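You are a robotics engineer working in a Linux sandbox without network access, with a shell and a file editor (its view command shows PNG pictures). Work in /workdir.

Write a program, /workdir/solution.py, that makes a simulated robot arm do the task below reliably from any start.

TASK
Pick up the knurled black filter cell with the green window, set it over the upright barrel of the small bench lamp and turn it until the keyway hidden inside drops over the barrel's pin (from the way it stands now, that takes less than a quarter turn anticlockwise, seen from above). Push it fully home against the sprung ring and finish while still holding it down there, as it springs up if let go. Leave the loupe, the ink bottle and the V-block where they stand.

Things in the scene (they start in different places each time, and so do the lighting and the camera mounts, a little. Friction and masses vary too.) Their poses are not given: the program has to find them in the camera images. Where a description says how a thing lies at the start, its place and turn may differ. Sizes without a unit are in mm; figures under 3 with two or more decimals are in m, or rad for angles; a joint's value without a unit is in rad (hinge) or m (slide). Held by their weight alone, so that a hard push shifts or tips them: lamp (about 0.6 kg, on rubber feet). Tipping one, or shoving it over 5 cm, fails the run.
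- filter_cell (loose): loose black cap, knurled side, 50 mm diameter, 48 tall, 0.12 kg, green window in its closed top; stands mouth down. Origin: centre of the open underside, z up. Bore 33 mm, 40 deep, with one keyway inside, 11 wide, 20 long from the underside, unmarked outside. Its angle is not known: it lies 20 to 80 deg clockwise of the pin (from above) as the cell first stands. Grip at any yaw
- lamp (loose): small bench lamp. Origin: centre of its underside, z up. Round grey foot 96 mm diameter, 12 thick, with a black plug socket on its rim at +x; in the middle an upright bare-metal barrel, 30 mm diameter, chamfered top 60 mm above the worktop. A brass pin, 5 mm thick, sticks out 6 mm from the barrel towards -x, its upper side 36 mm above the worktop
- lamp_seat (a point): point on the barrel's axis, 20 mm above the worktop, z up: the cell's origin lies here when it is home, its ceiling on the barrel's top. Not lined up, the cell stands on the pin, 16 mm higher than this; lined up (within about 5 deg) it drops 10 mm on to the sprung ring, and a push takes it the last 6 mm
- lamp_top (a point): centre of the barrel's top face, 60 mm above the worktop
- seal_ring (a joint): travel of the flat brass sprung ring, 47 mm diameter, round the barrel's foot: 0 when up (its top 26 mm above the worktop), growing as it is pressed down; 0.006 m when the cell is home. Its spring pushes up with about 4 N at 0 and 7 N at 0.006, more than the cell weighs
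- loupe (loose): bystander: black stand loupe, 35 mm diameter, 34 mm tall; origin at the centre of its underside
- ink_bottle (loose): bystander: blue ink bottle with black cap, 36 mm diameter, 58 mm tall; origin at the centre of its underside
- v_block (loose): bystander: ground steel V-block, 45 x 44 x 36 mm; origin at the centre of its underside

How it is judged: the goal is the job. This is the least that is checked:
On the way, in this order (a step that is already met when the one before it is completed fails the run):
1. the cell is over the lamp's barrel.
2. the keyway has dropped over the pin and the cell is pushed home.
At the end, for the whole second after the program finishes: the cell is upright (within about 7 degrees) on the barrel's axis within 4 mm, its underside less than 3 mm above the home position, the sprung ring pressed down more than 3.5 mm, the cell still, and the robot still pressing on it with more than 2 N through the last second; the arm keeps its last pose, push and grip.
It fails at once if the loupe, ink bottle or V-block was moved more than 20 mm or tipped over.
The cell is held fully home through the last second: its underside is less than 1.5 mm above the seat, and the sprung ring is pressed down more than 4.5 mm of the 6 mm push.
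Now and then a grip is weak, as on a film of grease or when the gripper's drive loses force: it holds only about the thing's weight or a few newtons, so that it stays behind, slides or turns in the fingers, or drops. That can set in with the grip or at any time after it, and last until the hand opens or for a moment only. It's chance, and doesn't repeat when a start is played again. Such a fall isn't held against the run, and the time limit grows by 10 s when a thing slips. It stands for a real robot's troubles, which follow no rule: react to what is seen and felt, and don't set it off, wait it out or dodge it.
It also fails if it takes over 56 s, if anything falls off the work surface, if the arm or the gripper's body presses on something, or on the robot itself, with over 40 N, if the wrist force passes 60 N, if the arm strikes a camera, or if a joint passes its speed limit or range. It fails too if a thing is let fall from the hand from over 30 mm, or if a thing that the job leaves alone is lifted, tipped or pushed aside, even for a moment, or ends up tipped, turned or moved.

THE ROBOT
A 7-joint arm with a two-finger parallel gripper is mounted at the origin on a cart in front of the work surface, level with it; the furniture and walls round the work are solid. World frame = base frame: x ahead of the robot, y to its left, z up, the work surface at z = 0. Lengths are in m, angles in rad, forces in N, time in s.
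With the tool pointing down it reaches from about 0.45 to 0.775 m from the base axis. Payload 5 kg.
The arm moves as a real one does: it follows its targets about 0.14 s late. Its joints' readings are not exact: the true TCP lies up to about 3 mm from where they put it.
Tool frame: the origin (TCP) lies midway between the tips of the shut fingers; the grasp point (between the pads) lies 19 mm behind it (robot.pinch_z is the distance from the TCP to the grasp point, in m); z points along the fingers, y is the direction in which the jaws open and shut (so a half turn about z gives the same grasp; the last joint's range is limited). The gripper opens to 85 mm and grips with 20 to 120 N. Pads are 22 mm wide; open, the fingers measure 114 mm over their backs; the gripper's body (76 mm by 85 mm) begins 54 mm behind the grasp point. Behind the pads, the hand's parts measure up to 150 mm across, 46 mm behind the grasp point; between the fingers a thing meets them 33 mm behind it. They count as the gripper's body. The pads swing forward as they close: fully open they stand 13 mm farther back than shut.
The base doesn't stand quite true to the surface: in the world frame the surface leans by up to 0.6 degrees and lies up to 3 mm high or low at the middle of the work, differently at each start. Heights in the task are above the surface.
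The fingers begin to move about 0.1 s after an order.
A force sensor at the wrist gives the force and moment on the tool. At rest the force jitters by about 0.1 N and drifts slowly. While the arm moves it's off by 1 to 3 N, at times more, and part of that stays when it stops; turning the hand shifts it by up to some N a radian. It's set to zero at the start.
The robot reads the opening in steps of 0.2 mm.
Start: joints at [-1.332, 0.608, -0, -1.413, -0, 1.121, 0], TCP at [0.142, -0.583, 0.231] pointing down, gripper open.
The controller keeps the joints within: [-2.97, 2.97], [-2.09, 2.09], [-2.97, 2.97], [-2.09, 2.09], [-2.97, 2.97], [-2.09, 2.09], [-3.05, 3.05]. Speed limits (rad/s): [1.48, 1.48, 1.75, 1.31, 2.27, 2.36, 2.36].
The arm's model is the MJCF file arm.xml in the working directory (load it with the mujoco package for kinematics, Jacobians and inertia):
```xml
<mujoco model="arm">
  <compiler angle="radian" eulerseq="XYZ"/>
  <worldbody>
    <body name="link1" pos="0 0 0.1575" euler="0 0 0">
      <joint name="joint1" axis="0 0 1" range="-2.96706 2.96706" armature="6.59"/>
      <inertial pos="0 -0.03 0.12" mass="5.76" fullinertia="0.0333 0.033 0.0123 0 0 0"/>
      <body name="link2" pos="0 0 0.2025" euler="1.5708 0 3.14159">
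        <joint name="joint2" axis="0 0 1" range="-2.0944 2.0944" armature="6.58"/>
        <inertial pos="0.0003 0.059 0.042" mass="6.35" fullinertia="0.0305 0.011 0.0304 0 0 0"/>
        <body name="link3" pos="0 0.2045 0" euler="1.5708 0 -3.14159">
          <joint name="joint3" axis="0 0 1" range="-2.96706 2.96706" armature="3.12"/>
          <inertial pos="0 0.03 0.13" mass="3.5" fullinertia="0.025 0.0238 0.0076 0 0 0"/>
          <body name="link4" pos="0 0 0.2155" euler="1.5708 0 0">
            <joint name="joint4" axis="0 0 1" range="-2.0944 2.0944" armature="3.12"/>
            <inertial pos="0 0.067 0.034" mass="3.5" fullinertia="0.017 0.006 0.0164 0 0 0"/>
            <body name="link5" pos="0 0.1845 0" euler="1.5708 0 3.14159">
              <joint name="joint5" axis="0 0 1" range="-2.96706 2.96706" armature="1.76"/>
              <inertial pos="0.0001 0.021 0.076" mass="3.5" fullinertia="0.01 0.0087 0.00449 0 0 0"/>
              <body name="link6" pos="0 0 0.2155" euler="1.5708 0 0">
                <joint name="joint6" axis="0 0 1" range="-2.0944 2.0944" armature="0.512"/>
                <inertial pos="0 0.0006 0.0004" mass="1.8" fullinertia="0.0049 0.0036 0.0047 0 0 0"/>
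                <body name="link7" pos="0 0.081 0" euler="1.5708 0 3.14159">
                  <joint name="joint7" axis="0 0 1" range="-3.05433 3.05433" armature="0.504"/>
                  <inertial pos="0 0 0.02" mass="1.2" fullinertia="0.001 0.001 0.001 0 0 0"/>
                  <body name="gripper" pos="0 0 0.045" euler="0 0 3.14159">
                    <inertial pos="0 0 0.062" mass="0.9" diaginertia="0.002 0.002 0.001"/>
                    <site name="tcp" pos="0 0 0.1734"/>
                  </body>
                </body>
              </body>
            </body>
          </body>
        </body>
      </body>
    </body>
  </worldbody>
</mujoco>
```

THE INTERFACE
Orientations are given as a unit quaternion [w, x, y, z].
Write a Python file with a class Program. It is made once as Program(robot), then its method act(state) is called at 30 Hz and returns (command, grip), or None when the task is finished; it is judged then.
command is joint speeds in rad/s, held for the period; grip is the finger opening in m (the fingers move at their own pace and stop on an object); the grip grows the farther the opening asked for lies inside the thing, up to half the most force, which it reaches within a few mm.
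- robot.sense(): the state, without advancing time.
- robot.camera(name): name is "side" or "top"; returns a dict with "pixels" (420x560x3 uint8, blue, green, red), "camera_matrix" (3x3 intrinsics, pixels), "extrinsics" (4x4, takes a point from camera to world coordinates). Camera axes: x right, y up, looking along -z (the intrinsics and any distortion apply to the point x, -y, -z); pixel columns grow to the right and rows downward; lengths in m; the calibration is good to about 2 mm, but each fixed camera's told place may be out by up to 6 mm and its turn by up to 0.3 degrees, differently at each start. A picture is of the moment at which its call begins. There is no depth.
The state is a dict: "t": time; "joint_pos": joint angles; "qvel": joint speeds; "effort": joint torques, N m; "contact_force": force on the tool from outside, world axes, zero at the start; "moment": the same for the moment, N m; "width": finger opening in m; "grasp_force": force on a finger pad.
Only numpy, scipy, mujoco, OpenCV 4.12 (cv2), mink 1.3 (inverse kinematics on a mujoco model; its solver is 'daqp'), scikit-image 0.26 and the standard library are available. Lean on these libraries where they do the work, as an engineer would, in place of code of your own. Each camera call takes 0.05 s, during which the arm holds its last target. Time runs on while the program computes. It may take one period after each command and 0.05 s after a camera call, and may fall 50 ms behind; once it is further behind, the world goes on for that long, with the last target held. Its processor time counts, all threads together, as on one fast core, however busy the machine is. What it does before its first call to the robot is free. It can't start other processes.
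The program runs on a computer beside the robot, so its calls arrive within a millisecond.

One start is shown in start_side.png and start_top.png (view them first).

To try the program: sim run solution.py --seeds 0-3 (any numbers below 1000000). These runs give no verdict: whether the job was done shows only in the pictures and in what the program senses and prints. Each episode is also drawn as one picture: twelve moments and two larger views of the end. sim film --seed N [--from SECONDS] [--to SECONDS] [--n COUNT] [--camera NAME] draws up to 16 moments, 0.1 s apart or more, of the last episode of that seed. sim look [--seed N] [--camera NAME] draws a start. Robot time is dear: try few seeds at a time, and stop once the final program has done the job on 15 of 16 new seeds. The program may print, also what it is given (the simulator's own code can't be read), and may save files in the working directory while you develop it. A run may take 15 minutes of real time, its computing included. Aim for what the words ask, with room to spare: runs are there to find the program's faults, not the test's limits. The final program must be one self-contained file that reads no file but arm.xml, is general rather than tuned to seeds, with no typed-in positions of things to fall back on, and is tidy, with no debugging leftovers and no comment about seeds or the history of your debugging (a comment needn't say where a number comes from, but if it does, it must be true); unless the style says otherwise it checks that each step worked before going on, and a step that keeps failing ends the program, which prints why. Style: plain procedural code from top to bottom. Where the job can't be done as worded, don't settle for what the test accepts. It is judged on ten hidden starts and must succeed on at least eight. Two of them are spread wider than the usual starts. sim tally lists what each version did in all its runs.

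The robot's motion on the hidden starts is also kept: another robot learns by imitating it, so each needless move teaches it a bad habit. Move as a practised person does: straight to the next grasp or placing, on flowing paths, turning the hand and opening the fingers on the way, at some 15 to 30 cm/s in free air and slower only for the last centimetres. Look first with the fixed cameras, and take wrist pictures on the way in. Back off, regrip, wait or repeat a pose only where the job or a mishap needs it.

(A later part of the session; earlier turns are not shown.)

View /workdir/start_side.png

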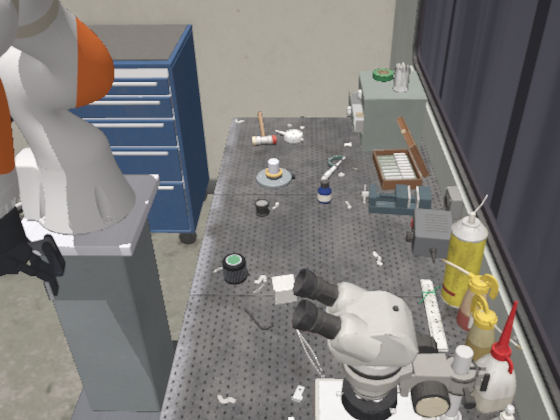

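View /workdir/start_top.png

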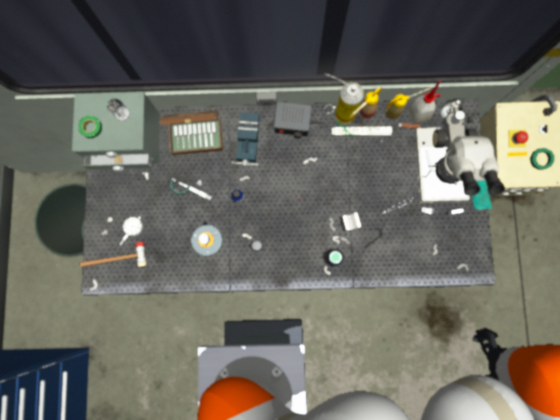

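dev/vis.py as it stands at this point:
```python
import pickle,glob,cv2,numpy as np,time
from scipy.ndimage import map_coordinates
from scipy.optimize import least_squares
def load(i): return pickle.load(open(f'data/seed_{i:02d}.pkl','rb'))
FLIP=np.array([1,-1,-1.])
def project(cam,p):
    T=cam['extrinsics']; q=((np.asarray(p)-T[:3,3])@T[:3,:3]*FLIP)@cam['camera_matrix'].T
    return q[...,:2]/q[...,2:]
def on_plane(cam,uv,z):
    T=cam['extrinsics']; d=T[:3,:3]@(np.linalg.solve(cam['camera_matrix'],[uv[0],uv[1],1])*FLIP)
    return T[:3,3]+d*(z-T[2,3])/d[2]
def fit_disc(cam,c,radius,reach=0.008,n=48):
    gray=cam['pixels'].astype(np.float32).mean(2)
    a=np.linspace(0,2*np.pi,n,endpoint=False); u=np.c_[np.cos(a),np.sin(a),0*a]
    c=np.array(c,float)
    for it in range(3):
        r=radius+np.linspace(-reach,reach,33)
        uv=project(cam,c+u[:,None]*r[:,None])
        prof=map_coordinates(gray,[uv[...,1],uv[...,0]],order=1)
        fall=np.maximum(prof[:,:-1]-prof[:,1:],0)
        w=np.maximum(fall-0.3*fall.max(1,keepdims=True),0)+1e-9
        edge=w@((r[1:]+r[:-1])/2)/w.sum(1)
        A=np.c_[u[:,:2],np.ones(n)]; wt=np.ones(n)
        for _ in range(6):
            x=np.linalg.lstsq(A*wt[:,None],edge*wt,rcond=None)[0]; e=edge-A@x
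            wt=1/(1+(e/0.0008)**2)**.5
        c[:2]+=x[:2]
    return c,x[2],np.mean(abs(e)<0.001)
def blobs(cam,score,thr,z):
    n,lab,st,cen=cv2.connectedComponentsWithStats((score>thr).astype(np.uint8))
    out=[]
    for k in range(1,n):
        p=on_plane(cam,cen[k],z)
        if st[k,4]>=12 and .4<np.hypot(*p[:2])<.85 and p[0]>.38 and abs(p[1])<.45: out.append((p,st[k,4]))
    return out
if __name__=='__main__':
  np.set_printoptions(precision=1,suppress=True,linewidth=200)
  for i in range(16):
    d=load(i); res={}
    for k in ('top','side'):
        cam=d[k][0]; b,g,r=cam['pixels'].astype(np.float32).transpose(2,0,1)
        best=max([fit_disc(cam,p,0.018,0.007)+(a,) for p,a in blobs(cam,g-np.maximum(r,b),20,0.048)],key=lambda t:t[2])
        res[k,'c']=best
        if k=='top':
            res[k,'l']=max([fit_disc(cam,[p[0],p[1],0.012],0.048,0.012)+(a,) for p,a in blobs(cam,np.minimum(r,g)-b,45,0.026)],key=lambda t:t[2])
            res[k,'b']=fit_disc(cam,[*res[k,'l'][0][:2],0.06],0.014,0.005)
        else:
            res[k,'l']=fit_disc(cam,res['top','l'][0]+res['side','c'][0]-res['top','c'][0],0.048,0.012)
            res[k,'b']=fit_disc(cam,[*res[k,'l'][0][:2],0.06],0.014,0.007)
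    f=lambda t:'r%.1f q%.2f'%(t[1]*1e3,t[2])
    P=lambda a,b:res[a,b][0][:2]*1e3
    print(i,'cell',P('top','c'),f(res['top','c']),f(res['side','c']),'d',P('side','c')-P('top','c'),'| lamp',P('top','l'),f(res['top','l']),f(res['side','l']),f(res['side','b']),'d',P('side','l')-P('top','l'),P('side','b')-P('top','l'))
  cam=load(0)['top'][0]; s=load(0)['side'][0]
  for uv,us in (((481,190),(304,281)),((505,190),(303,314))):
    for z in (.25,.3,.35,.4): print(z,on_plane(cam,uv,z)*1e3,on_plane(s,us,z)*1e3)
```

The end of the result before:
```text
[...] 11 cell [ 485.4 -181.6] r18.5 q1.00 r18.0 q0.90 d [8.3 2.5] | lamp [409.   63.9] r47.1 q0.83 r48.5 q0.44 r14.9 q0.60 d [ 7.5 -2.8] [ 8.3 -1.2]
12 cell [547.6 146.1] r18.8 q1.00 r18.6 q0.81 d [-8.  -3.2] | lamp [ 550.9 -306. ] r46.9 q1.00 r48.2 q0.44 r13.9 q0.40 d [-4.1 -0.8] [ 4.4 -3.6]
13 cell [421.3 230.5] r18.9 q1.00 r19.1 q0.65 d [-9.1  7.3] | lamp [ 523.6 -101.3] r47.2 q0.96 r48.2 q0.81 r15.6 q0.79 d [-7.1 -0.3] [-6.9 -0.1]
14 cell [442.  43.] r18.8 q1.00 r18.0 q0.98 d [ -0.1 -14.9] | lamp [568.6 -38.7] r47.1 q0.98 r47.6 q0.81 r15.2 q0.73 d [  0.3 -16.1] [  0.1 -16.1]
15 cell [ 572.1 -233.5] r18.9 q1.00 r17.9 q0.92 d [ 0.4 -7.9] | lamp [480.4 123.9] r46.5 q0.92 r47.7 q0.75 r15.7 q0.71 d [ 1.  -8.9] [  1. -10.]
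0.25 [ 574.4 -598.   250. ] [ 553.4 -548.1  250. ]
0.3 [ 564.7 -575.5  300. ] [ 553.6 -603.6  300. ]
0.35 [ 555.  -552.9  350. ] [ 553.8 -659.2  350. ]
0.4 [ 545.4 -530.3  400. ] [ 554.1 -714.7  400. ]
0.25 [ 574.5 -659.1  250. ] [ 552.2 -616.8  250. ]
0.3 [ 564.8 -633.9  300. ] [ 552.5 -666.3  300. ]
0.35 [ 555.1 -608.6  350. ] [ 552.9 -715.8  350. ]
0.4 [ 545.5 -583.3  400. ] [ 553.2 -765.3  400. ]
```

```bash
cd /workdir; cat > dev/mk_exp.py <<'E'
src=open('dev/vis.py').read().split("if __name__")[0]
src+='''
import mujoco, mink
from scipy.ndimage import gaussian_filter1d
DT=1/30
class Program:
    def __init__(s,robot):
        s.r=robot; s.m=mujoco.MjModel.from_xml_path('arm.xml'); s.cfg=mink.Configuration(s.m); s.d=mujoco.MjData(s.m)
        s.task=mink.FrameTask('tcp','site',1.0,0.2); s.post=mink.PostureTask(s.m,cost=[0,0,.02,0,0,0,0]); s.post.set_target(np.zeros(7))
        s.g=s.run(); s.log=[]; s.pics=[]; s.grip=.085; s.tag=''
    def act(s,st):
        s.st=st
        s.d.qpos[:]=st['joint_pos']; mujoco.mj_kinematics(s.m,s.d); s.tcp=s.d.site_xpos[0].copy()
        try: v=next(s.g)
        except StopIteration:
            pickle.dump((s.log,s.pics),open('data/exp_%s.pkl'%s.name,'wb')); return None
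        s.log.append(dict(st,tcp=s.tcp,p=s.p.copy(),yaw=s.yaw,tag=s.tag,qc=s.cfg.q.copy()))
        return v,s.grip
    def step(s,p,yaw):
        s.p=np.array(p,float); s.yaw=yaw; q0=s.cfg.q.copy()
        R=mink.SO3.from_z_radians(yaw)@mink.SO3.from_y_radians(np.pi)
        s.task.set_target(mink.SE3.from_rotation_and_translation(R,s.p))
        for _ in range(2): s.cfg.integrate_inplace(mink.solve_ik(s.cfg,[s.task,s.post],DT,'daqp',damping=1e-6),DT)
        return (s.cfg.q-q0)/DT
    def wait(s,n):
        for _ in range(n): yield s.step(s.p,s.yaw)
    def go(s,pts,yaw,v=.28):
        pts=np.array([s.p]+pts); L=np.r_[0,np.cumsum(np.linalg.norm(np.diff(pts,axis=0),axis=1))]
        u=np.linspace(0,L[-1],int(L[-1]/.001)+2); P=np.c_[[np.interp(u,L,pts[:,k]) for k in range(3)]].T
        r=np.hypot(P[:,0],P[:,1]); P[:,:2]*=(np.maximum(r,min(.46,r[0],r[-1]))/r)[:,None]
        P=gaussian_filter1d(np.pad(P,((80,80),(0,0)),'reflect',reflect_type='odd'),15,axis=0)[80:-80]
        L=np.r_[0,np.cumsum(np.linalg.norm(np.diff(P,axis=0),axis=1))]
        sp=np.minimum(v,np.minimum(np.sqrt(2*.6*L),np.sqrt(2*.25*(L[-1]-L))))
        T=np.r_[0,np.cumsum(2*np.diff(L)/(sp[1:]+sp[:-1]))]; y0=s.yaw
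        for t in np.arange(DT,T[-1]+DT,DT):
            a=min(1,t/T[-1]/.7); yield s.step([np.interp(t,T,P[:,k]) for k in range(3)],y0+(yaw-y0)*a*a*(3-2*a))
    def pic(s,n): s.pics.append((n,s.tcp,s.yaw,s.r.camera('side'),s.r.camera('top')))
    def run(s):
        s.cfg.update(s.st['joint_pos']); s.p=s.tcp.copy(); R=s.d.site_xmat[0].reshape(3,3); s.yaw=np.arctan2(-R[1,0],-R[0,0]); print(R,s.yaw)
        s.pic('start'); _,_,_,side,top=s.pics[0]; s.name='%06d'%int(side['extrinsics'][0,3]*1e6); est=[]
        for cam in top,side:
            b,g,r=cam['pixels'].astype(np.float32).transpose(2,0,1)
            est.append(max([fit_disc(cam,p,0.018,0.007) for p,a in blobs(cam,g-np.maximum(r,b),20,0.048)],key=lambda t:t[2])[0])
        b,g,r=top['pixels'].astype(np.float32).transpose(2,0,1)
        lamp=max([fit_disc(top,[p[0],p[1],0.012],0.048,0.012) for p,a in blobs(top,np.minimum(r,g)-b,45,0.026)],key=lambda t:t[2])[0]
        c=est[0]+(est[1]-est[0])*[.5,.3,0]; print(est,lamp,c,s.r.sense()['t'])
        s.tag='reach'; yield from s.go([[c[0],c[1],.11],[c[0],c[1],.016]],-np.pi/2); yield from s.wait(12); s.pic('open')
        s.tag='close'; s.grip=.043; yield from s.wait(25); s.pic('shut')
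        side2=s.pics[-1][3]; c2=fit_disc(side2,[c[0]-est[0][0]*0+(est[1][0]-c[0])*.5,est[1][1],.048],.018,.007); print('after',c2,c2[0]-est[1])
        l=c[:2]+lamp[:2]-est[0][:2]-[c2[0][0]-est[1][0],0]
        s.tag='carry'; yield from s.go([[c[0],c[1],.115],[l[0],l[1],.115],[l[0],l[1],.086]],s.yaw); yield from s.wait(15); s.pic('hover')
        f0=s.st['contact_force'][2]; s.tag='down'
        while s.st['contact_force'][2]-f0<3 and s.p[2]>.04: yield s.step(s.p-[0,0,(.006 if s.p[2]<.06 else .012)*DT],s.yaw)
        s.tag='rest'; yield from s.wait(20); s.pic('touch')
        if s.p[2]>.064: return
        s.tag='turn'; z0=s.p[2]; y0=s.yaw
        while s.p[2]>z0-.002 and s.yaw<y0+1.6:
            yield s.step(s.p+[0,0,np.clip((s.st['contact_force'][2]-f0-5)*.001,-.01,.01)*DT],s.yaw+.3*DT*(s.st['contact_force'][2]-f0>2))
        s.tag='push'
        while s.st['contact_force'][2]-f0<13 and s.p[2]>z0-.022: yield s.step(s.p-[0,0,.006*DT],s.yaw)
        s.tag='hold'; yield from s.wait(20); s.pic('home')
'''
open('dev/exp.py','w').write(src)
E
python dev/mk_exp.py; sim run dev/exp.py --seeds 2; python -c "import matplotlib; print('mpl')"
cat > dev/plate.py <<'E'
from vis import *
ims=[cv2.resize(load(i)['top'][0]['pixels'][310:420,175:335],None,fx=3,fy=3,interpolation=cv2.INTER_CUBIC) for i in range(16)]
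cv2.imwrite('pics/plate.png',np.vstack([np.hstack(ims[i:i+4]) for i in range(0,16,4)]))
E
python dev/plate.py; ls pics
```

```text
seed 2: stopped at 2.83 s: the force at the wrist passed 60 N (2.83 s)
  peaks (forces smoothed over 0.04 s; joint_speed as a share of its limit): {'wrist_N': 73.31, 'joint_speed': 1.0}
  printed:
    [[ 2.36540285e-01 -9.71621682e-01 -1.40290938e-06]
     [-9.71621682e-01 -2.36540285e-01  1.14602657e-05]
     [-1.14668872e-05 -1.34771733e-06 -1.00000000e+00]] 1.8095998620031875
    [array([ 0.61443014, -0.14588583,  0.048     ]), array([ 0.61243272, -0.1408959 ,  0.048     ])] [0.52098695 0.12316061 0.012     ] [ 0.61343143 -0.14438885  0.048     ] 0.1
seed 2 drawn, picture: /workdir/pics/film_19_2.png
1 run
big.png
film_19_2.png
look_1.png
plate.png
sheet_side.png
sheet_top.png
zoom.png
Traceback (most recent call last):
  File "<string>", line 1, in <module>
    import matplotlib; print('mpl')
    ^^^^^^^^^^^^^^^^^
ModuleNotFoundError: No module named 'matplotlib'
```

View /workdir/pics/film_19_2.png

View /workdir/pics/plate.png

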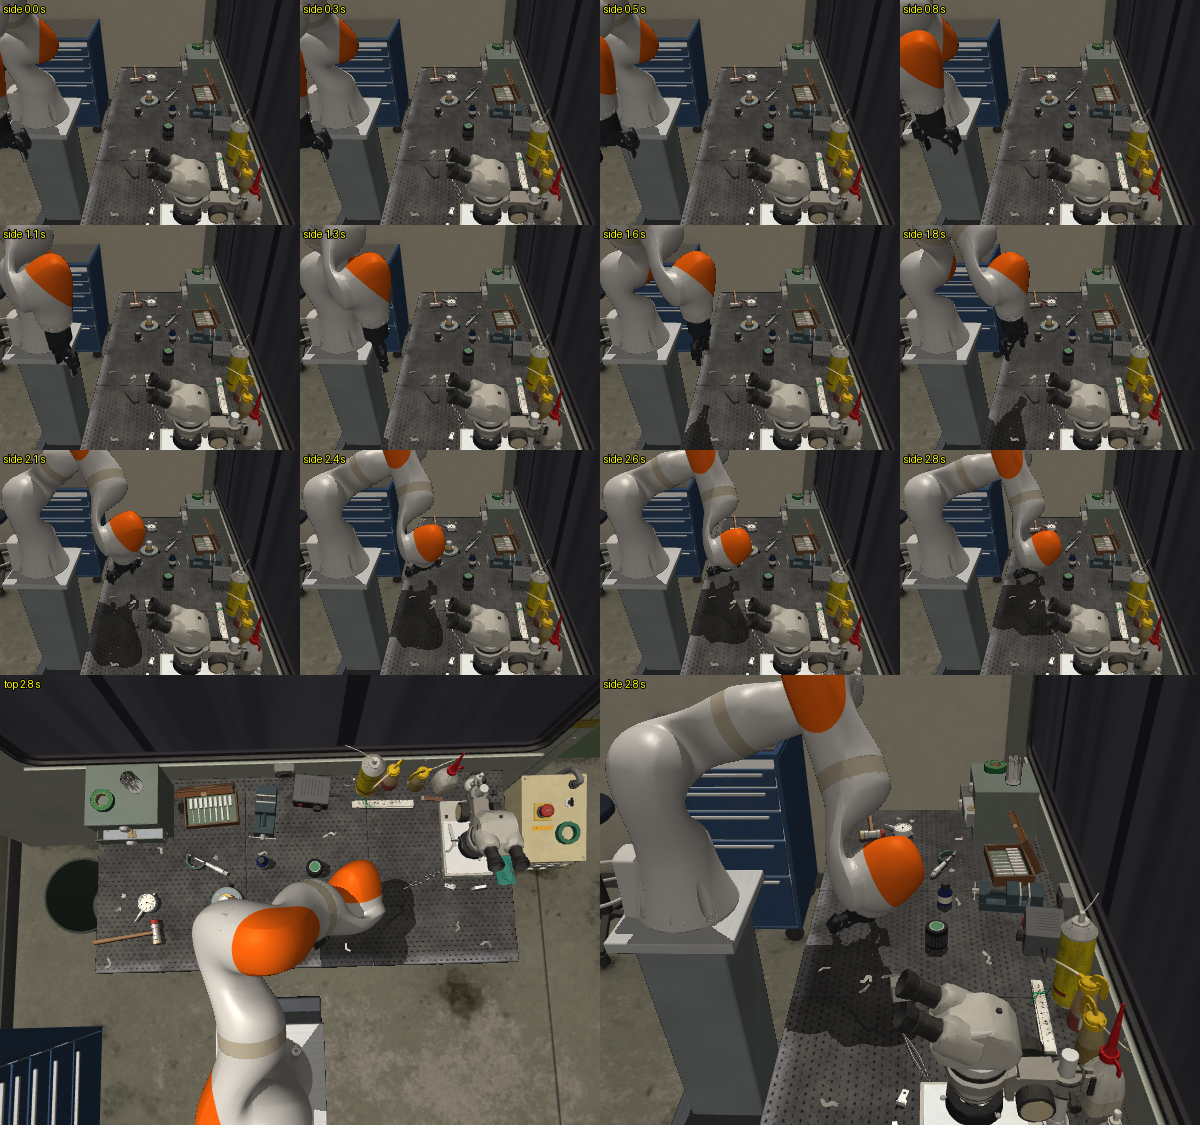

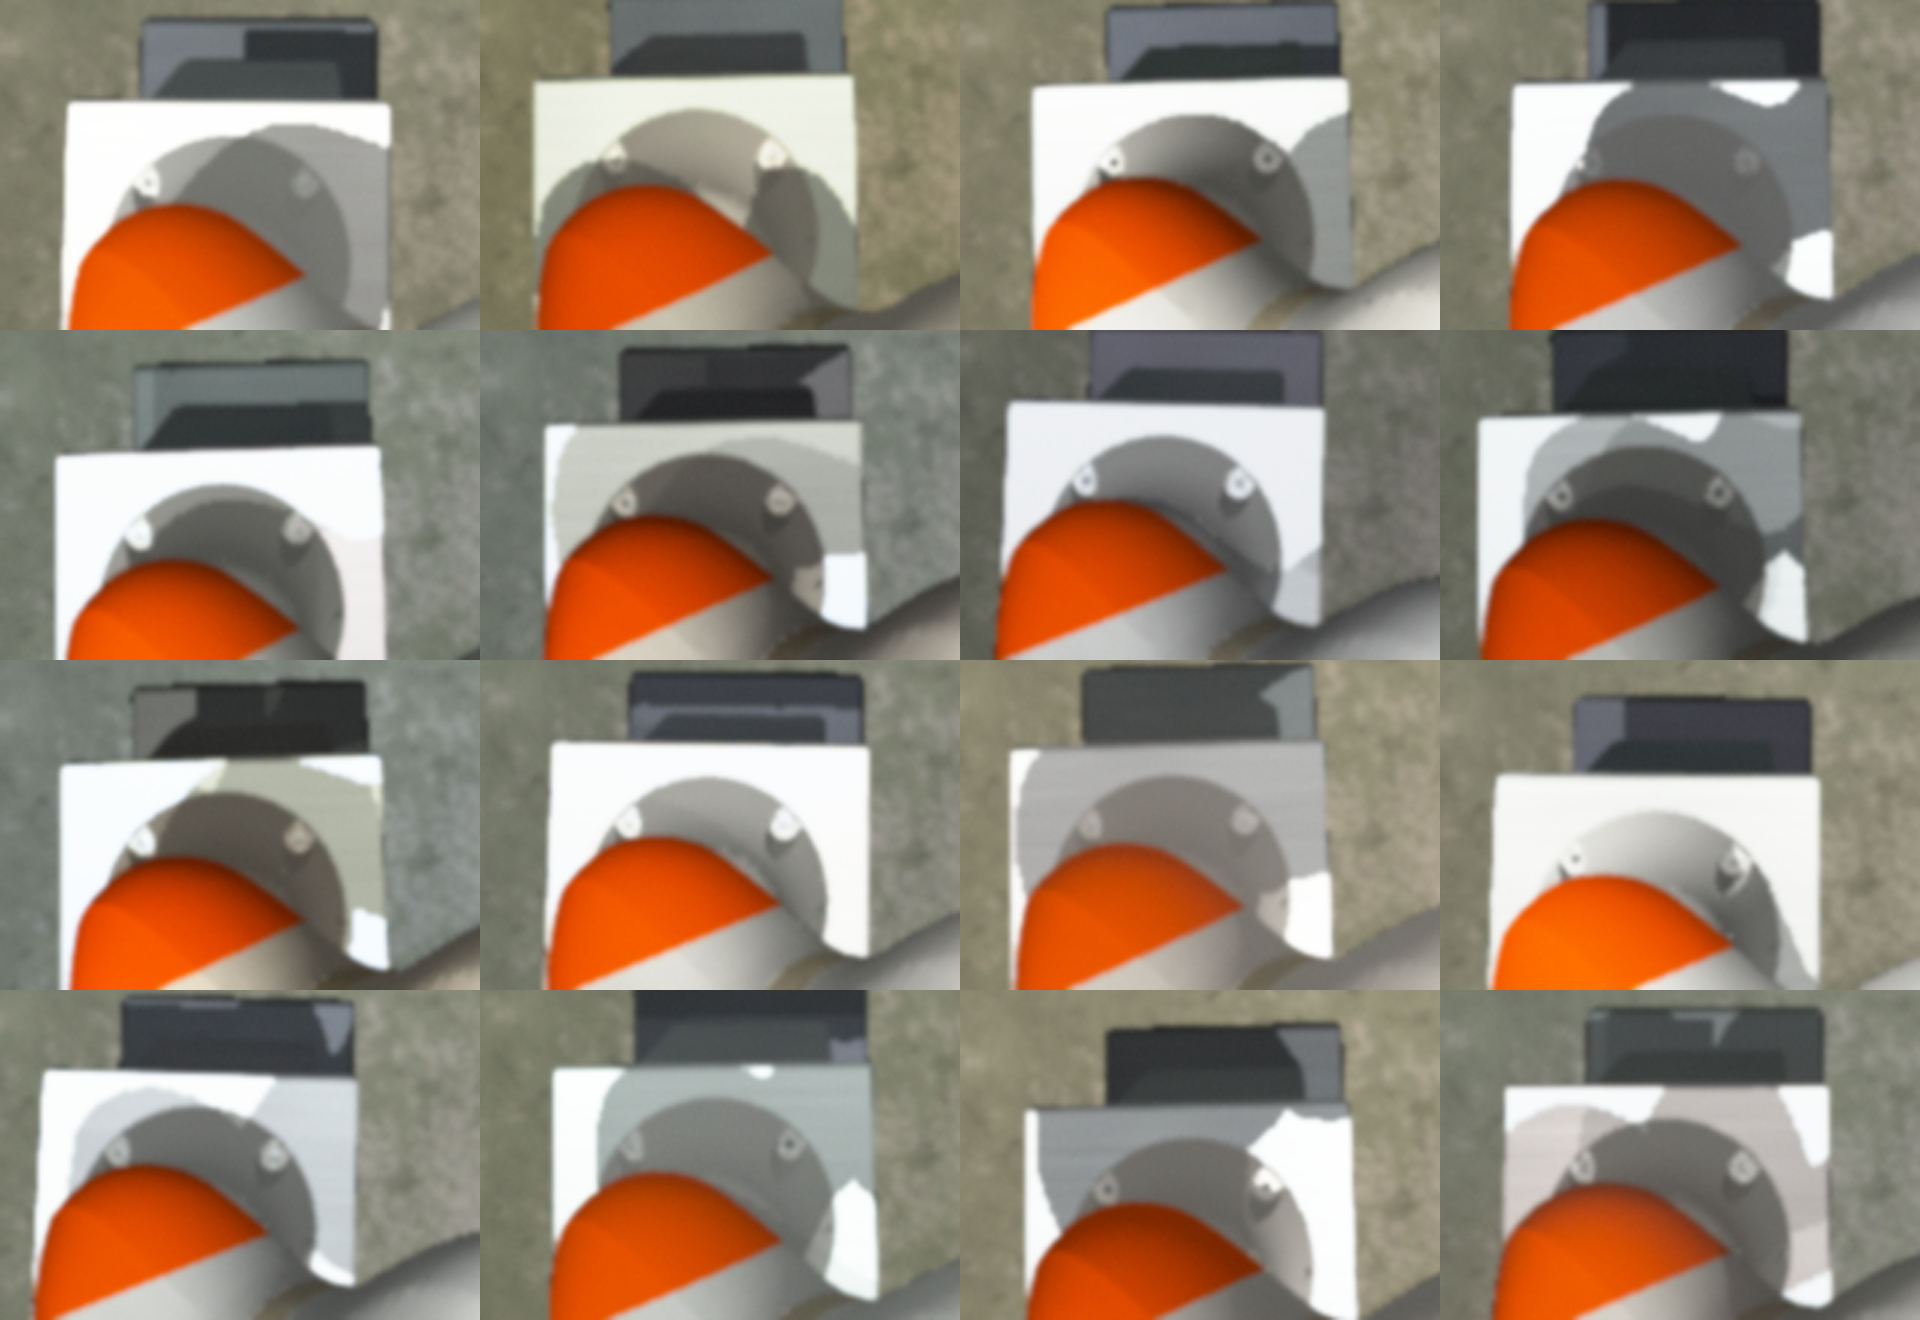

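```bash
cd /workdir; sed -i 's/,-np.pi\/2); yield/,np.pi\/2); yield/' dev/mk_exp.py; python dev/mk_exp.py
cat > dev/dry.py <<'E'
import sys,pickle,numpy as np,importlib.util
sp=importlib.util.spec_from_file_location('m',sys.argv[1]);m=importlib.util.module_from_spec(sp);sp.loader.exec_module(m)
d=pickle.load(open('data/seed_02.pkl','rb'))
class R:
    pinch_z=.0187
    def camera(s,n): return d[n][0]
    def sense(s): return st
q=np.array([-1.332,0.608,0,-1.413,0,1.121,0]);p=m.Program(R());mx=0;t=0
while True:
    st=dict(t=t,joint_pos=q.copy(),contact_force=np.zeros(3),moment=np.zeros(3),width=.05,grasp_force=0)
    o=p.act(st)
    if o is None:break
    q+=o[0]/30;t+=1/30;mx=np.maximum(mx,abs(o[0]))
print(t,mx.round(2),q.round(2),p.tcp)
E
python dev/dry.py dev/exp.py; rm data/exp*
cat > dev/plate.py <<'E'
from vis import *
np.set_printoptions(precision=1,suppress=True,linewidth=200)
def edge(cam,a,b,d):
    im=cam['pixels'].astype(np.float32); s=np.linspace(-.03,.03,121)
    P=np.linspace(a,b,20)[:,None]+s[:,None]*np.array(d)
    uv=project(cam,P); prof=np.stack([map_coordinates(im[...,c],[uv[...,1],uv[...,0]],order=1) for c in range(3)],-1)
    g=np.median(np.linalg.norm(np.gradient(prof,axis=1),axis=2),axis=0)
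    k=g.argmax(); w=np.maximum(g-.4*g[k],0)*(abs(s-s[k])<.008)
    return (w@s/w.sum()+np.dot(a,d))*1e3,g[k]
for i in range(16):
    d=load(i);cam=d['top'][0]
    l=edge(cam,[.08,.17,0],[.15,.17,0],[0,1,0]);r=edge(cam,[.08,-.17,0],[.15,-.17,0],[0,-1,0]);f=edge(cam,[.16,-.15,0],[.16,.15,0],[1,0,0])
    est=[]
    for k in 'top','side':
        cam=d[k][0]; b,g,r_=cam['pixels'].astype(np.float32).transpose(2,0,1)
        est.append(max([fit_disc(cam,p,0.018,0.007) for p,a in blobs(cam,g-np.maximum(r_,b),20,0.048)],key=lambda t:t[2])[0])
    print(i,np.array([l,r,f]).ravel(),'mid %.1f half %.1f'%((l[0]-r[0])/2,(l[0]+r[0])/2),(est[1]-est[0])*1e3)
E
python dev/plate.py
```

```text
[[ 2.36535613e-01 -9.71622815e-01 -9.51516261e-05]
 [-9.71622733e-01 -2.36535632e-01  3.98810319e-04]
 [-4.09999955e-04 -1.88136008e-06 -9.99999916e-01]] 1.80959507376879
[array([ 0.61444535, -0.14588441,  0.048     ]), array([ 0.61243272, -0.1408959 ,  0.048     ])] [0.52094007 0.12316315 0.012     ] [ 0.61343903 -0.14438786  0.048     ] 0
after (array([ 0.61243349, -0.14089528,  0.048     ]), np.float64(0.018342774594814037), np.float64(0.8333333333333334)) [ 7.70096707e-07  6.22182316e-07 -4.16333634e-17]
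18.03333333333339 [0.53 0.49 0.   0.52 0.   0.46 0.67] [ 0.24  0.82 -0.   -1.72 -0.    0.6   1.81] [0.51993299 0.1246597  0.0176    ]
0 [163.8  17.4 158.2  12.9 155.5  21.5] mid 2.8 half 161.0 [-6.8  6.2  0. ]
1 [167.3  13.4 151.5  11.1 146.8  16.6] mid 7.9 half 159.4 [  8.2 -14.3   0. ]
2 [163.   16.3 155.6   6.8 155.8  21.2] mid 3.7 half 159.3 [-2.  5.  0.]
3 [153.7  17.8 166.7   3.6 151.   17.9] mid -6.5 half 160.2 [ 6.  -8.3  0. ]
4 [164.9  16.5 156.8  14.5 146.7  21.8] mid 4.1 half 160.8 [ 3.  -0.7  0. ]
5 [161.9  16.6 156.5   7.8 150.4  15.3] mid 2.7 half 159.2 [-6.2 11.4  0. ]
6 [158.2  16.9 163.7  13.7 150.3  17.6] mid -2.8 half 160.9 [ 3.5  9.9 -0. ]
7 [159.9  17.8 157.1   6.1 152.5  17.3] mid 1.4 half 158.5 [-5.9  8.1  0. ]
8 [159.9  17.3 161.8   9.8 150.6  21. ] mid -1.0 half 160.8 [ 2.6 -5.7  0. ]
9 [163.9  16.4 157.2  16.2 158.9  19.8] mid 3.3 half 160.5 [-13.3   0.    0. ]
10 [164.7  14.7 154.6   3.6 150.8   8.1] mid 5.1 half 159.7 [-2.4  9.5  0. ]
11 [158.3  15.2 160.4  12.5 145.3  18.5] mid -1.1 half 159.3 [8.3 2.5 0. ]
12 [165.1  16.2 153.    8.2 153.3  19.8] mid 6.1 half 159.1 [-8.  -3.2  0. ]
13 [163.5  18.  154.9   5.7 154.8   8.3] mid 4.3 half 159.2 [-9.1  7.3  0. ]
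14 [165.1  16.2 155.7  14.7 148.    7.1] mid 4.7 half 160.4 [ -0.1 -14.9   0. ]
15 [162.8  14.3 157.4  15.6 149.7  17.6] mid 2.7 half 160.1 [ 0.4 -7.9  0. ]
```

```bash
cd /workdir; sim run dev/exp.py --seeds 2; cat > dev/show.py <<'E'
import sys,glob,pickle,numpy as np,cv2,os
from vis import project
np.set_printoptions(precision=2,suppress=True,linewidth=220,floatmode='fixed',sign=' ')
f=max(glob.glob('data/exp_*.pkl'),key=os.path.getmtime); log,pics=pickle.load(open(f,'rb'))
for i,l in enumerate(log):
    if i%(6 if l['tag'] in('reach','carry') else 3)==0: print('%5.2f %-6s'%(l['t'],l['tag']),l['tcp']*1e3,(l['tcp']-l['p'])*1e3,'%6.1f'%np.degrees(l['yaw']),l['contact_force'],l['moment']*100,'%.1f %.1f'%(l['width']*1e3,l['grasp_force']))
ims=[]
for n,tcp,yaw,side,top in pics[1:]:
    c=project(side,tcp+[0,0,.03]).astype(int); ims.append(cv2.resize(side['pixels'][c[1]-50:c[1]+50,c[0]-50:c[0]+50],None,fx=6,fy=6,interpolation=cv2.INTER_CUBIC))
while len(ims)<6: ims.append(ims[0]*0)
cv2.imwrite('pics/exp.png',np.vstack([np.hstack(ims[:3]),np.hstack(ims[3:6])]))
E
python dev/show.py
```

View /workdir/pics/exp.png

```text
seed 2: ran (10.9 s)
  peaks (forces smoothed over 0.04 s; joint_speed as a share of its limit): {'wrist_N': 13.8, 'joint_speed': 0.36}
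  printed:
    [[ 2.36540285e-01 -9.71621682e-01 -1.40290938e-06]
     [-9.71621682e-01 -2.36540285e-01  1.14602657e-05]
     [-1.14668872e-05 -1.34771733e-06 -1.00000000e+00]] 1.8095998620031875
    [array([ 0.61443014, -0.14588583,  0.048     ]), array([ 0.61243272, -0.1408959 ,  0.048     ])] [0.52098695 0.12316061 0.012     ] [ 0.61343143 -0.14438885  0.048     ] 0.1
    after (array([ 0.61722668, -0.13992333,  0.048     ]), np.float64(0.017908257256767902), np.float64(0.8958333333333334)) [ 4.79395732e-03  9.72568915e-04 -4.16333634e-17]
seed 2 drawn, picture: /workdir/pics/film_20_2.png
1 run
 0.00 reach  [ 141.92 -582.96  231.32] [-0.42 -0.39  0.11]  103.7 [ 0.00  0.00  0.00] [ 0.09  0.46 -0.25] 85.4 0.0
 0.30 reach  [ 143.75 -581.14  230.76] [-9.92 -9.12  2.47]  103.3 [-1.17 -0.67 -0.23] [-2.43  3.83 -0.72] 85.0 0.0
 0.50 reach  [ 158.53 -567.60  227.02] [-23.92 -22.34   6.13]  102.5 [-0.71 -1.36  0.01] [-3.94  3.73 -0.82] 85.0 0.0
 0.70 reach  [ 190.12 -538.60  218.96] [-32.39 -30.60   8.38]  101.3 [ 1.39  0.02  1.03] [-1.91  1.86 -0.05] 85.0 0.0
 0.90 reach  [ 229.79 -501.88  208.81] [-33.01 -31.36   8.59]   99.9 [ 1.45 -1.95  0.81] [-0.28 -1.02  0.06] 85.0 0.0
 1.10 reach  [ 270.04 -464.44  198.45] [-33.06 -31.40   8.60]   98.3 [ 0.46 -0.52  0.93] [ 0.01 -0.91  0.46] 85.0 0.0
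 1.30 reach  [ 310.30 -426.98  188.08] [-33.09 -31.42   8.60]   96.6 [ 0.49 -2.65 -0.78] [ 0.83 -0.02  0.42] 85.0 0.0
 1.50 reach  [ 350.61 -389.56  177.76] [-33.08 -31.49   8.65]   94.9 [ 1.16 -1.35 -1.37] [-0.39 -0.89  0.57] 85.0 0.0
 1.70 reach  [ 390.83 -352.06  167.37] [-33.16 -31.46   8.63]   93.3 [ 0.59 -1.14 -1.25] [-0.40  0.34 -0.28] 85.0 0.0
 1.90 reach  [ 431.09 -314.61  156.99] [-33.19 -31.49   8.61]   92.0 [-1.05 -1.11  2.76] [ 0.11 -0.17  0.10] 85.0 0.0
 2.10 reach  [ 471.36 -277.15  146.67] [-33.22 -31.51   8.67]   90.9 [ 0.79  0.11 -1.03] [ 0.44 -0.08  0.88] 85.0 0.0
 2.30 reach  [ 511.67 -239.70  136.32] [-33.20 -31.54   8.68]   90.2 [ 1.76 -0.23 -0.12] [-0.06 -0.08  0.25] 85.0 0.0
 2.50 reach  [ 551.97 -202.23  125.97] [-32.09 -30.53   8.43]   90.0 [-0.06 -0.51 -0.07] [ 0.57  0.04  0.61] 85.0 0.0
 2.70 reach  [ 589.86 -166.88  115.72] [-22.04 -21.07  18.01]   90.0 [-0.37 -0.14  0.10] [ 2.42 -2.54  0.85] 85.0 0.0
 2.90 reach  [ 611.18 -146.67   90.42] [-2.25 -2.28 28.02]   90.0 [-0.46  2.24 -0.35] [ 4.61 -4.47  1.18] 85.0 0.0
 3.10 reach  [ 613.34 -144.51   57.96] [-0.10 -0.12 21.03]   90.0 [ 0.31  0.40 -0.99] [ 0.10  0.74 -0.19] 85.0 0.0
 3.30 reach  [ 613.40 -144.39   34.28] [-0.03 -0.00 12.80]   90.0 [ 0.31 -1.35 -0.21] [ 0.23  0.15  0.58] 85.0 0.0
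 3.50 reach  [ 613.36 -144.37   20.53] [-0.07  0.02  4.43]   90.0 [-0.19 -0.07 -0.17] [ 0.08 -0.11  0.51] 85.0 0.0
 3.70 reach  [ 613.38 -144.38   16.35] [-0.05  0.01  0.35]   90.0 [-0.04 -0.48  0.13] [ 0.98  0.57  0.53] 85.0 0.0
 3.90 reach  [ 613.43 -144.39   16.02] [-0.01 -0.00  0.02]   90.0 [-0.11 -0.28  0.26] [-0.52  0.56  1.13] 85.0 0.0
 4.10 close  [ 613.43 -144.39   16.00] [ 0.00 -0.00  0.00]   90.0 [-0.09 -0.35  0.19] [ 0.03  0.73  0.64] 85.0 0.0
 4.20 close  [ 613.44 -144.39   16.01] [ 0.01 -0.00  0.01]   90.0 [-0.14 -0.31  0.17] [-0.44  0.56  0.61] 81.5 0.0
 4.30 close  [ 613.43 -144.39   16.00] [-0.00  0.00 -0.00]   90.0 [-0.03 -0.41  0.20] [ 0.54  0.57 -0.20] 68.3 0.0
 4.40 close  [ 613.39 -144.39   16.00] [-0.04 -0.00  0.00]   90.0 [-0.45 -0.24  0.18] [-0.83  4.19 -0.59] 53.7 0.1
 4.50 close  [ 613.65 -144.44   16.30] [ 0.22 -0.06  0.30]   90.0 [-0.53  0.16  8.64] [ 1.92 27.42 -0.67] 48.1 61.4
 4.60 close  [ 613.65 -144.45   16.30] [ 0.22 -0.06  0.30]   90.0 [-0.46  0.01  8.68] [  2.86  25.13   0.69] 48.1 61.4
 4.70 close  [ 613.65 -144.44   16.30] [ 0.22 -0.05  0.30]   90.0 [-0.55  0.02  8.71] [  2.59  26.17   0.11] 48.1 61.4
 4.80 close  [ 613.65 -144.44   16.30] [ 0.22 -0.05  0.30]   90.0 [-0.51  0.02  8.74] [  1.59  26.45   0.66] 48.1 61.4
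 5.10 carry  [ 613.59 -144.43   16.42] [ 0.16 -0.04 -4.92]   90.0 [ 0.70 -0.47 -1.18] [-0.45 -2.65  0.05] 48.1 61.8
 5.30 carry  [ 613.23 -144.34   25.87] [ -0.20   0.05 -23.47]   90.0 [-0.36  0.19 -3.77] [-0.74 -0.08  0.24] 48.1 61.9
 5.50 carry  [ 613.36 -144.36   58.03] [  0.44  -1.37 -41.89]   90.0 [-2.40 -0.30 -2.88] [-0.25  0.94  1.68] 48.1 61.9
 5.70 carry  [ 610.16 -134.54  104.19] [ 14.02 -37.49 -10.80]   90.0 [ 1.91 -3.11  2.23] [-18.66  -7.22  -0.12] 48.1 61.9
 5.90 carry  [593.21 -87.58 114.42] [ 16.27 -43.14  -0.58]   90.0 [ 1.28 -2.85 -0.60] [ 1.07 -0.36  0.32] 48.1 61.9
 6.10 carry  [574.06 -35.21 114.95] [ 16.23 -43.11  -0.05]   90.0 [-1.06 -0.08 -1.83] [-0.32 -0.17  0.22] 48.1 61.9
 6.30 carry  [ 555.28   16.09  114.98] [ 14.14 -37.51  -0.02]   90.0 [ 1.25  0.06 -1.45] [ 3.18  1.74  0.83] 48.1 61.9
 6.50 carry  [ 539.11   59.99  114.98] [ 11.22 -29.92   0.01]   90.0 [ 0.27 -0.51 -0.73] [ 4.03  2.45  0.55] 48.1 61.9
 6.70 carry  [ 526.35   94.61  114.71] [  8.11 -21.72   3.47]   90.0 [ 0.58  1.33 -2.41] [ 3.46  1.67  1.22] 48.1 61.9
 6.90 carry  [ 517.93  117.75  107.75] [ 2.49 -6.24 12.46]   90.0 [-0.59  0.72  0.13] [ 7.65  3.48  0.74] 48.1 61.9
 7.10 carry  [ 515.45  123.82   93.61] [ 0.24 -0.79  6.82]   90.0 [ 0.07  0.23 -1.13] [ 1.26  0.87  1.09] 48.1 61.9
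 7.30 carry  [ 515.13  124.57   86.86] [-0.07 -0.09  0.86]   90.0 [-0.00 -0.23 -1.14] [-0.36 -0.20  1.03] 48.1 61.9
 7.50 carry  [ 515.15  124.64   86.01] [-0.05 -0.01  0.01]   90.0 [-0.16 -0.16 -1.07] [ 0.02  0.69 -0.19] 48.1 61.9
 7.70 carry  [ 515.16  124.65   85.97] [-0.04 -0.01 -0.03]   90.0 [-0.15  0.08 -1.18] [ 1.35  1.09 -0.19] 48.1 61.9
 7.90 down   [ 515.16  124.65   85.94] [-0.03 -0.01  1.14]   90.0 [-0.50 -0.22 -1.04] [-0.17  0.40  0.90] 48.1 61.9
 8.00 down   [ 515.17  124.65   85.36] [-0.02 -0.01  1.76]   90.0 [-0.13 -0.16 -0.66] [ 0.40  0.82  0.97] 48.1 61.9
 8.10 down   [ 515.17  124.65   84.31] [-0.03 -0.01  1.91]   90.0 [ 0.28 -0.24 -0.32] [ 0.13  1.44  0.07] 48.1 61.9
 8.20 down   [ 515.16  124.65   83.14] [-0.04 -0.01  1.94]   90.0 [-0.04 -0.34 -0.88] [ 0.01  0.46  0.69] 48.1 61.9
 8.30 down   [ 515.16  124.65   81.95] [-0.04 -0.01  1.95]   90.0 [-0.26  0.04 -0.95] [ 0.02  1.00 -0.18] 48.1 61.9
 8.40 down   [ 515.16  124.65   80.76] [-0.04 -0.01  1.96]   90.0 [ 0.20 -0.14 -1.11] [ 0.13  0.09  0.36] 48.1 61.9
 8.50 down   [ 515.16  124.65   79.56] [-0.04 -0.01  1.96]   90.0 [ 0.23 -0.61 -1.31] [ 1.22  1.26 -0.02] 48.1 61.9
 8.60 down   [ 515.16  124.65   78.36] [-0.04 -0.01  1.96]   90.0 [ 0.24 -0.34 -1.61] [ 0.04  0.44  0.48] 48.1 61.9
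 8.70 down   [ 515.16  124.65   77.16] [-0.04 -0.01  1.96]   90.0 [ 0.20 -0.36 -1.27] [ 0.19  1.13  0.07] 48.1 61.9
 8.80 down   [ 515.15  124.63   75.96] [-0.05 -0.03  1.96]   90.0 [-0.55 -1.41  1.12] [-29.32  15.87   0.10] 48.1 62.0
 8.90 rest   [ 515.07  124.43   74.87] [-0.12 -0.23  0.87]   90.0 [-2.82 -4.50  8.44] [-118.04   76.72   -1.39] 48.1 62.9
 9.00 rest   [ 515.00  124.26   74.33] [-0.20 -0.40  0.33]   90.0 [-4.38 -5.96 11.99] [-154.80  109.13   -1.89] 48.1 63.3
 9.10 rest   [ 514.98  124.19   74.12] [-0.22 -0.47  0.12]   90.0 [-0.22 -2.35 -2.27] [-36.83  13.90  -0.71] 48.1 61.9
 9.20 rest   [ 515.02  124.42   73.94] [-0.18 -0.24 -0.06]   90.0 [-1.22 -3.12 -0.66] [-69.92  30.43  -0.03] 48.1 62.1
 9.30 rest   [ 515.01  124.41   73.93] [-0.18 -0.24 -0.07]   90.0 [-1.28 -3.24 -0.55] [-69.12  31.11   0.79] 48.1 62.1
 9.40 rest   [ 515.01  124.42   73.92] [-0.18 -0.24 -0.08]   90.0 [-1.28 -3.17 -0.41] [-69.77  31.31  -0.12] 48.1 62.1
```

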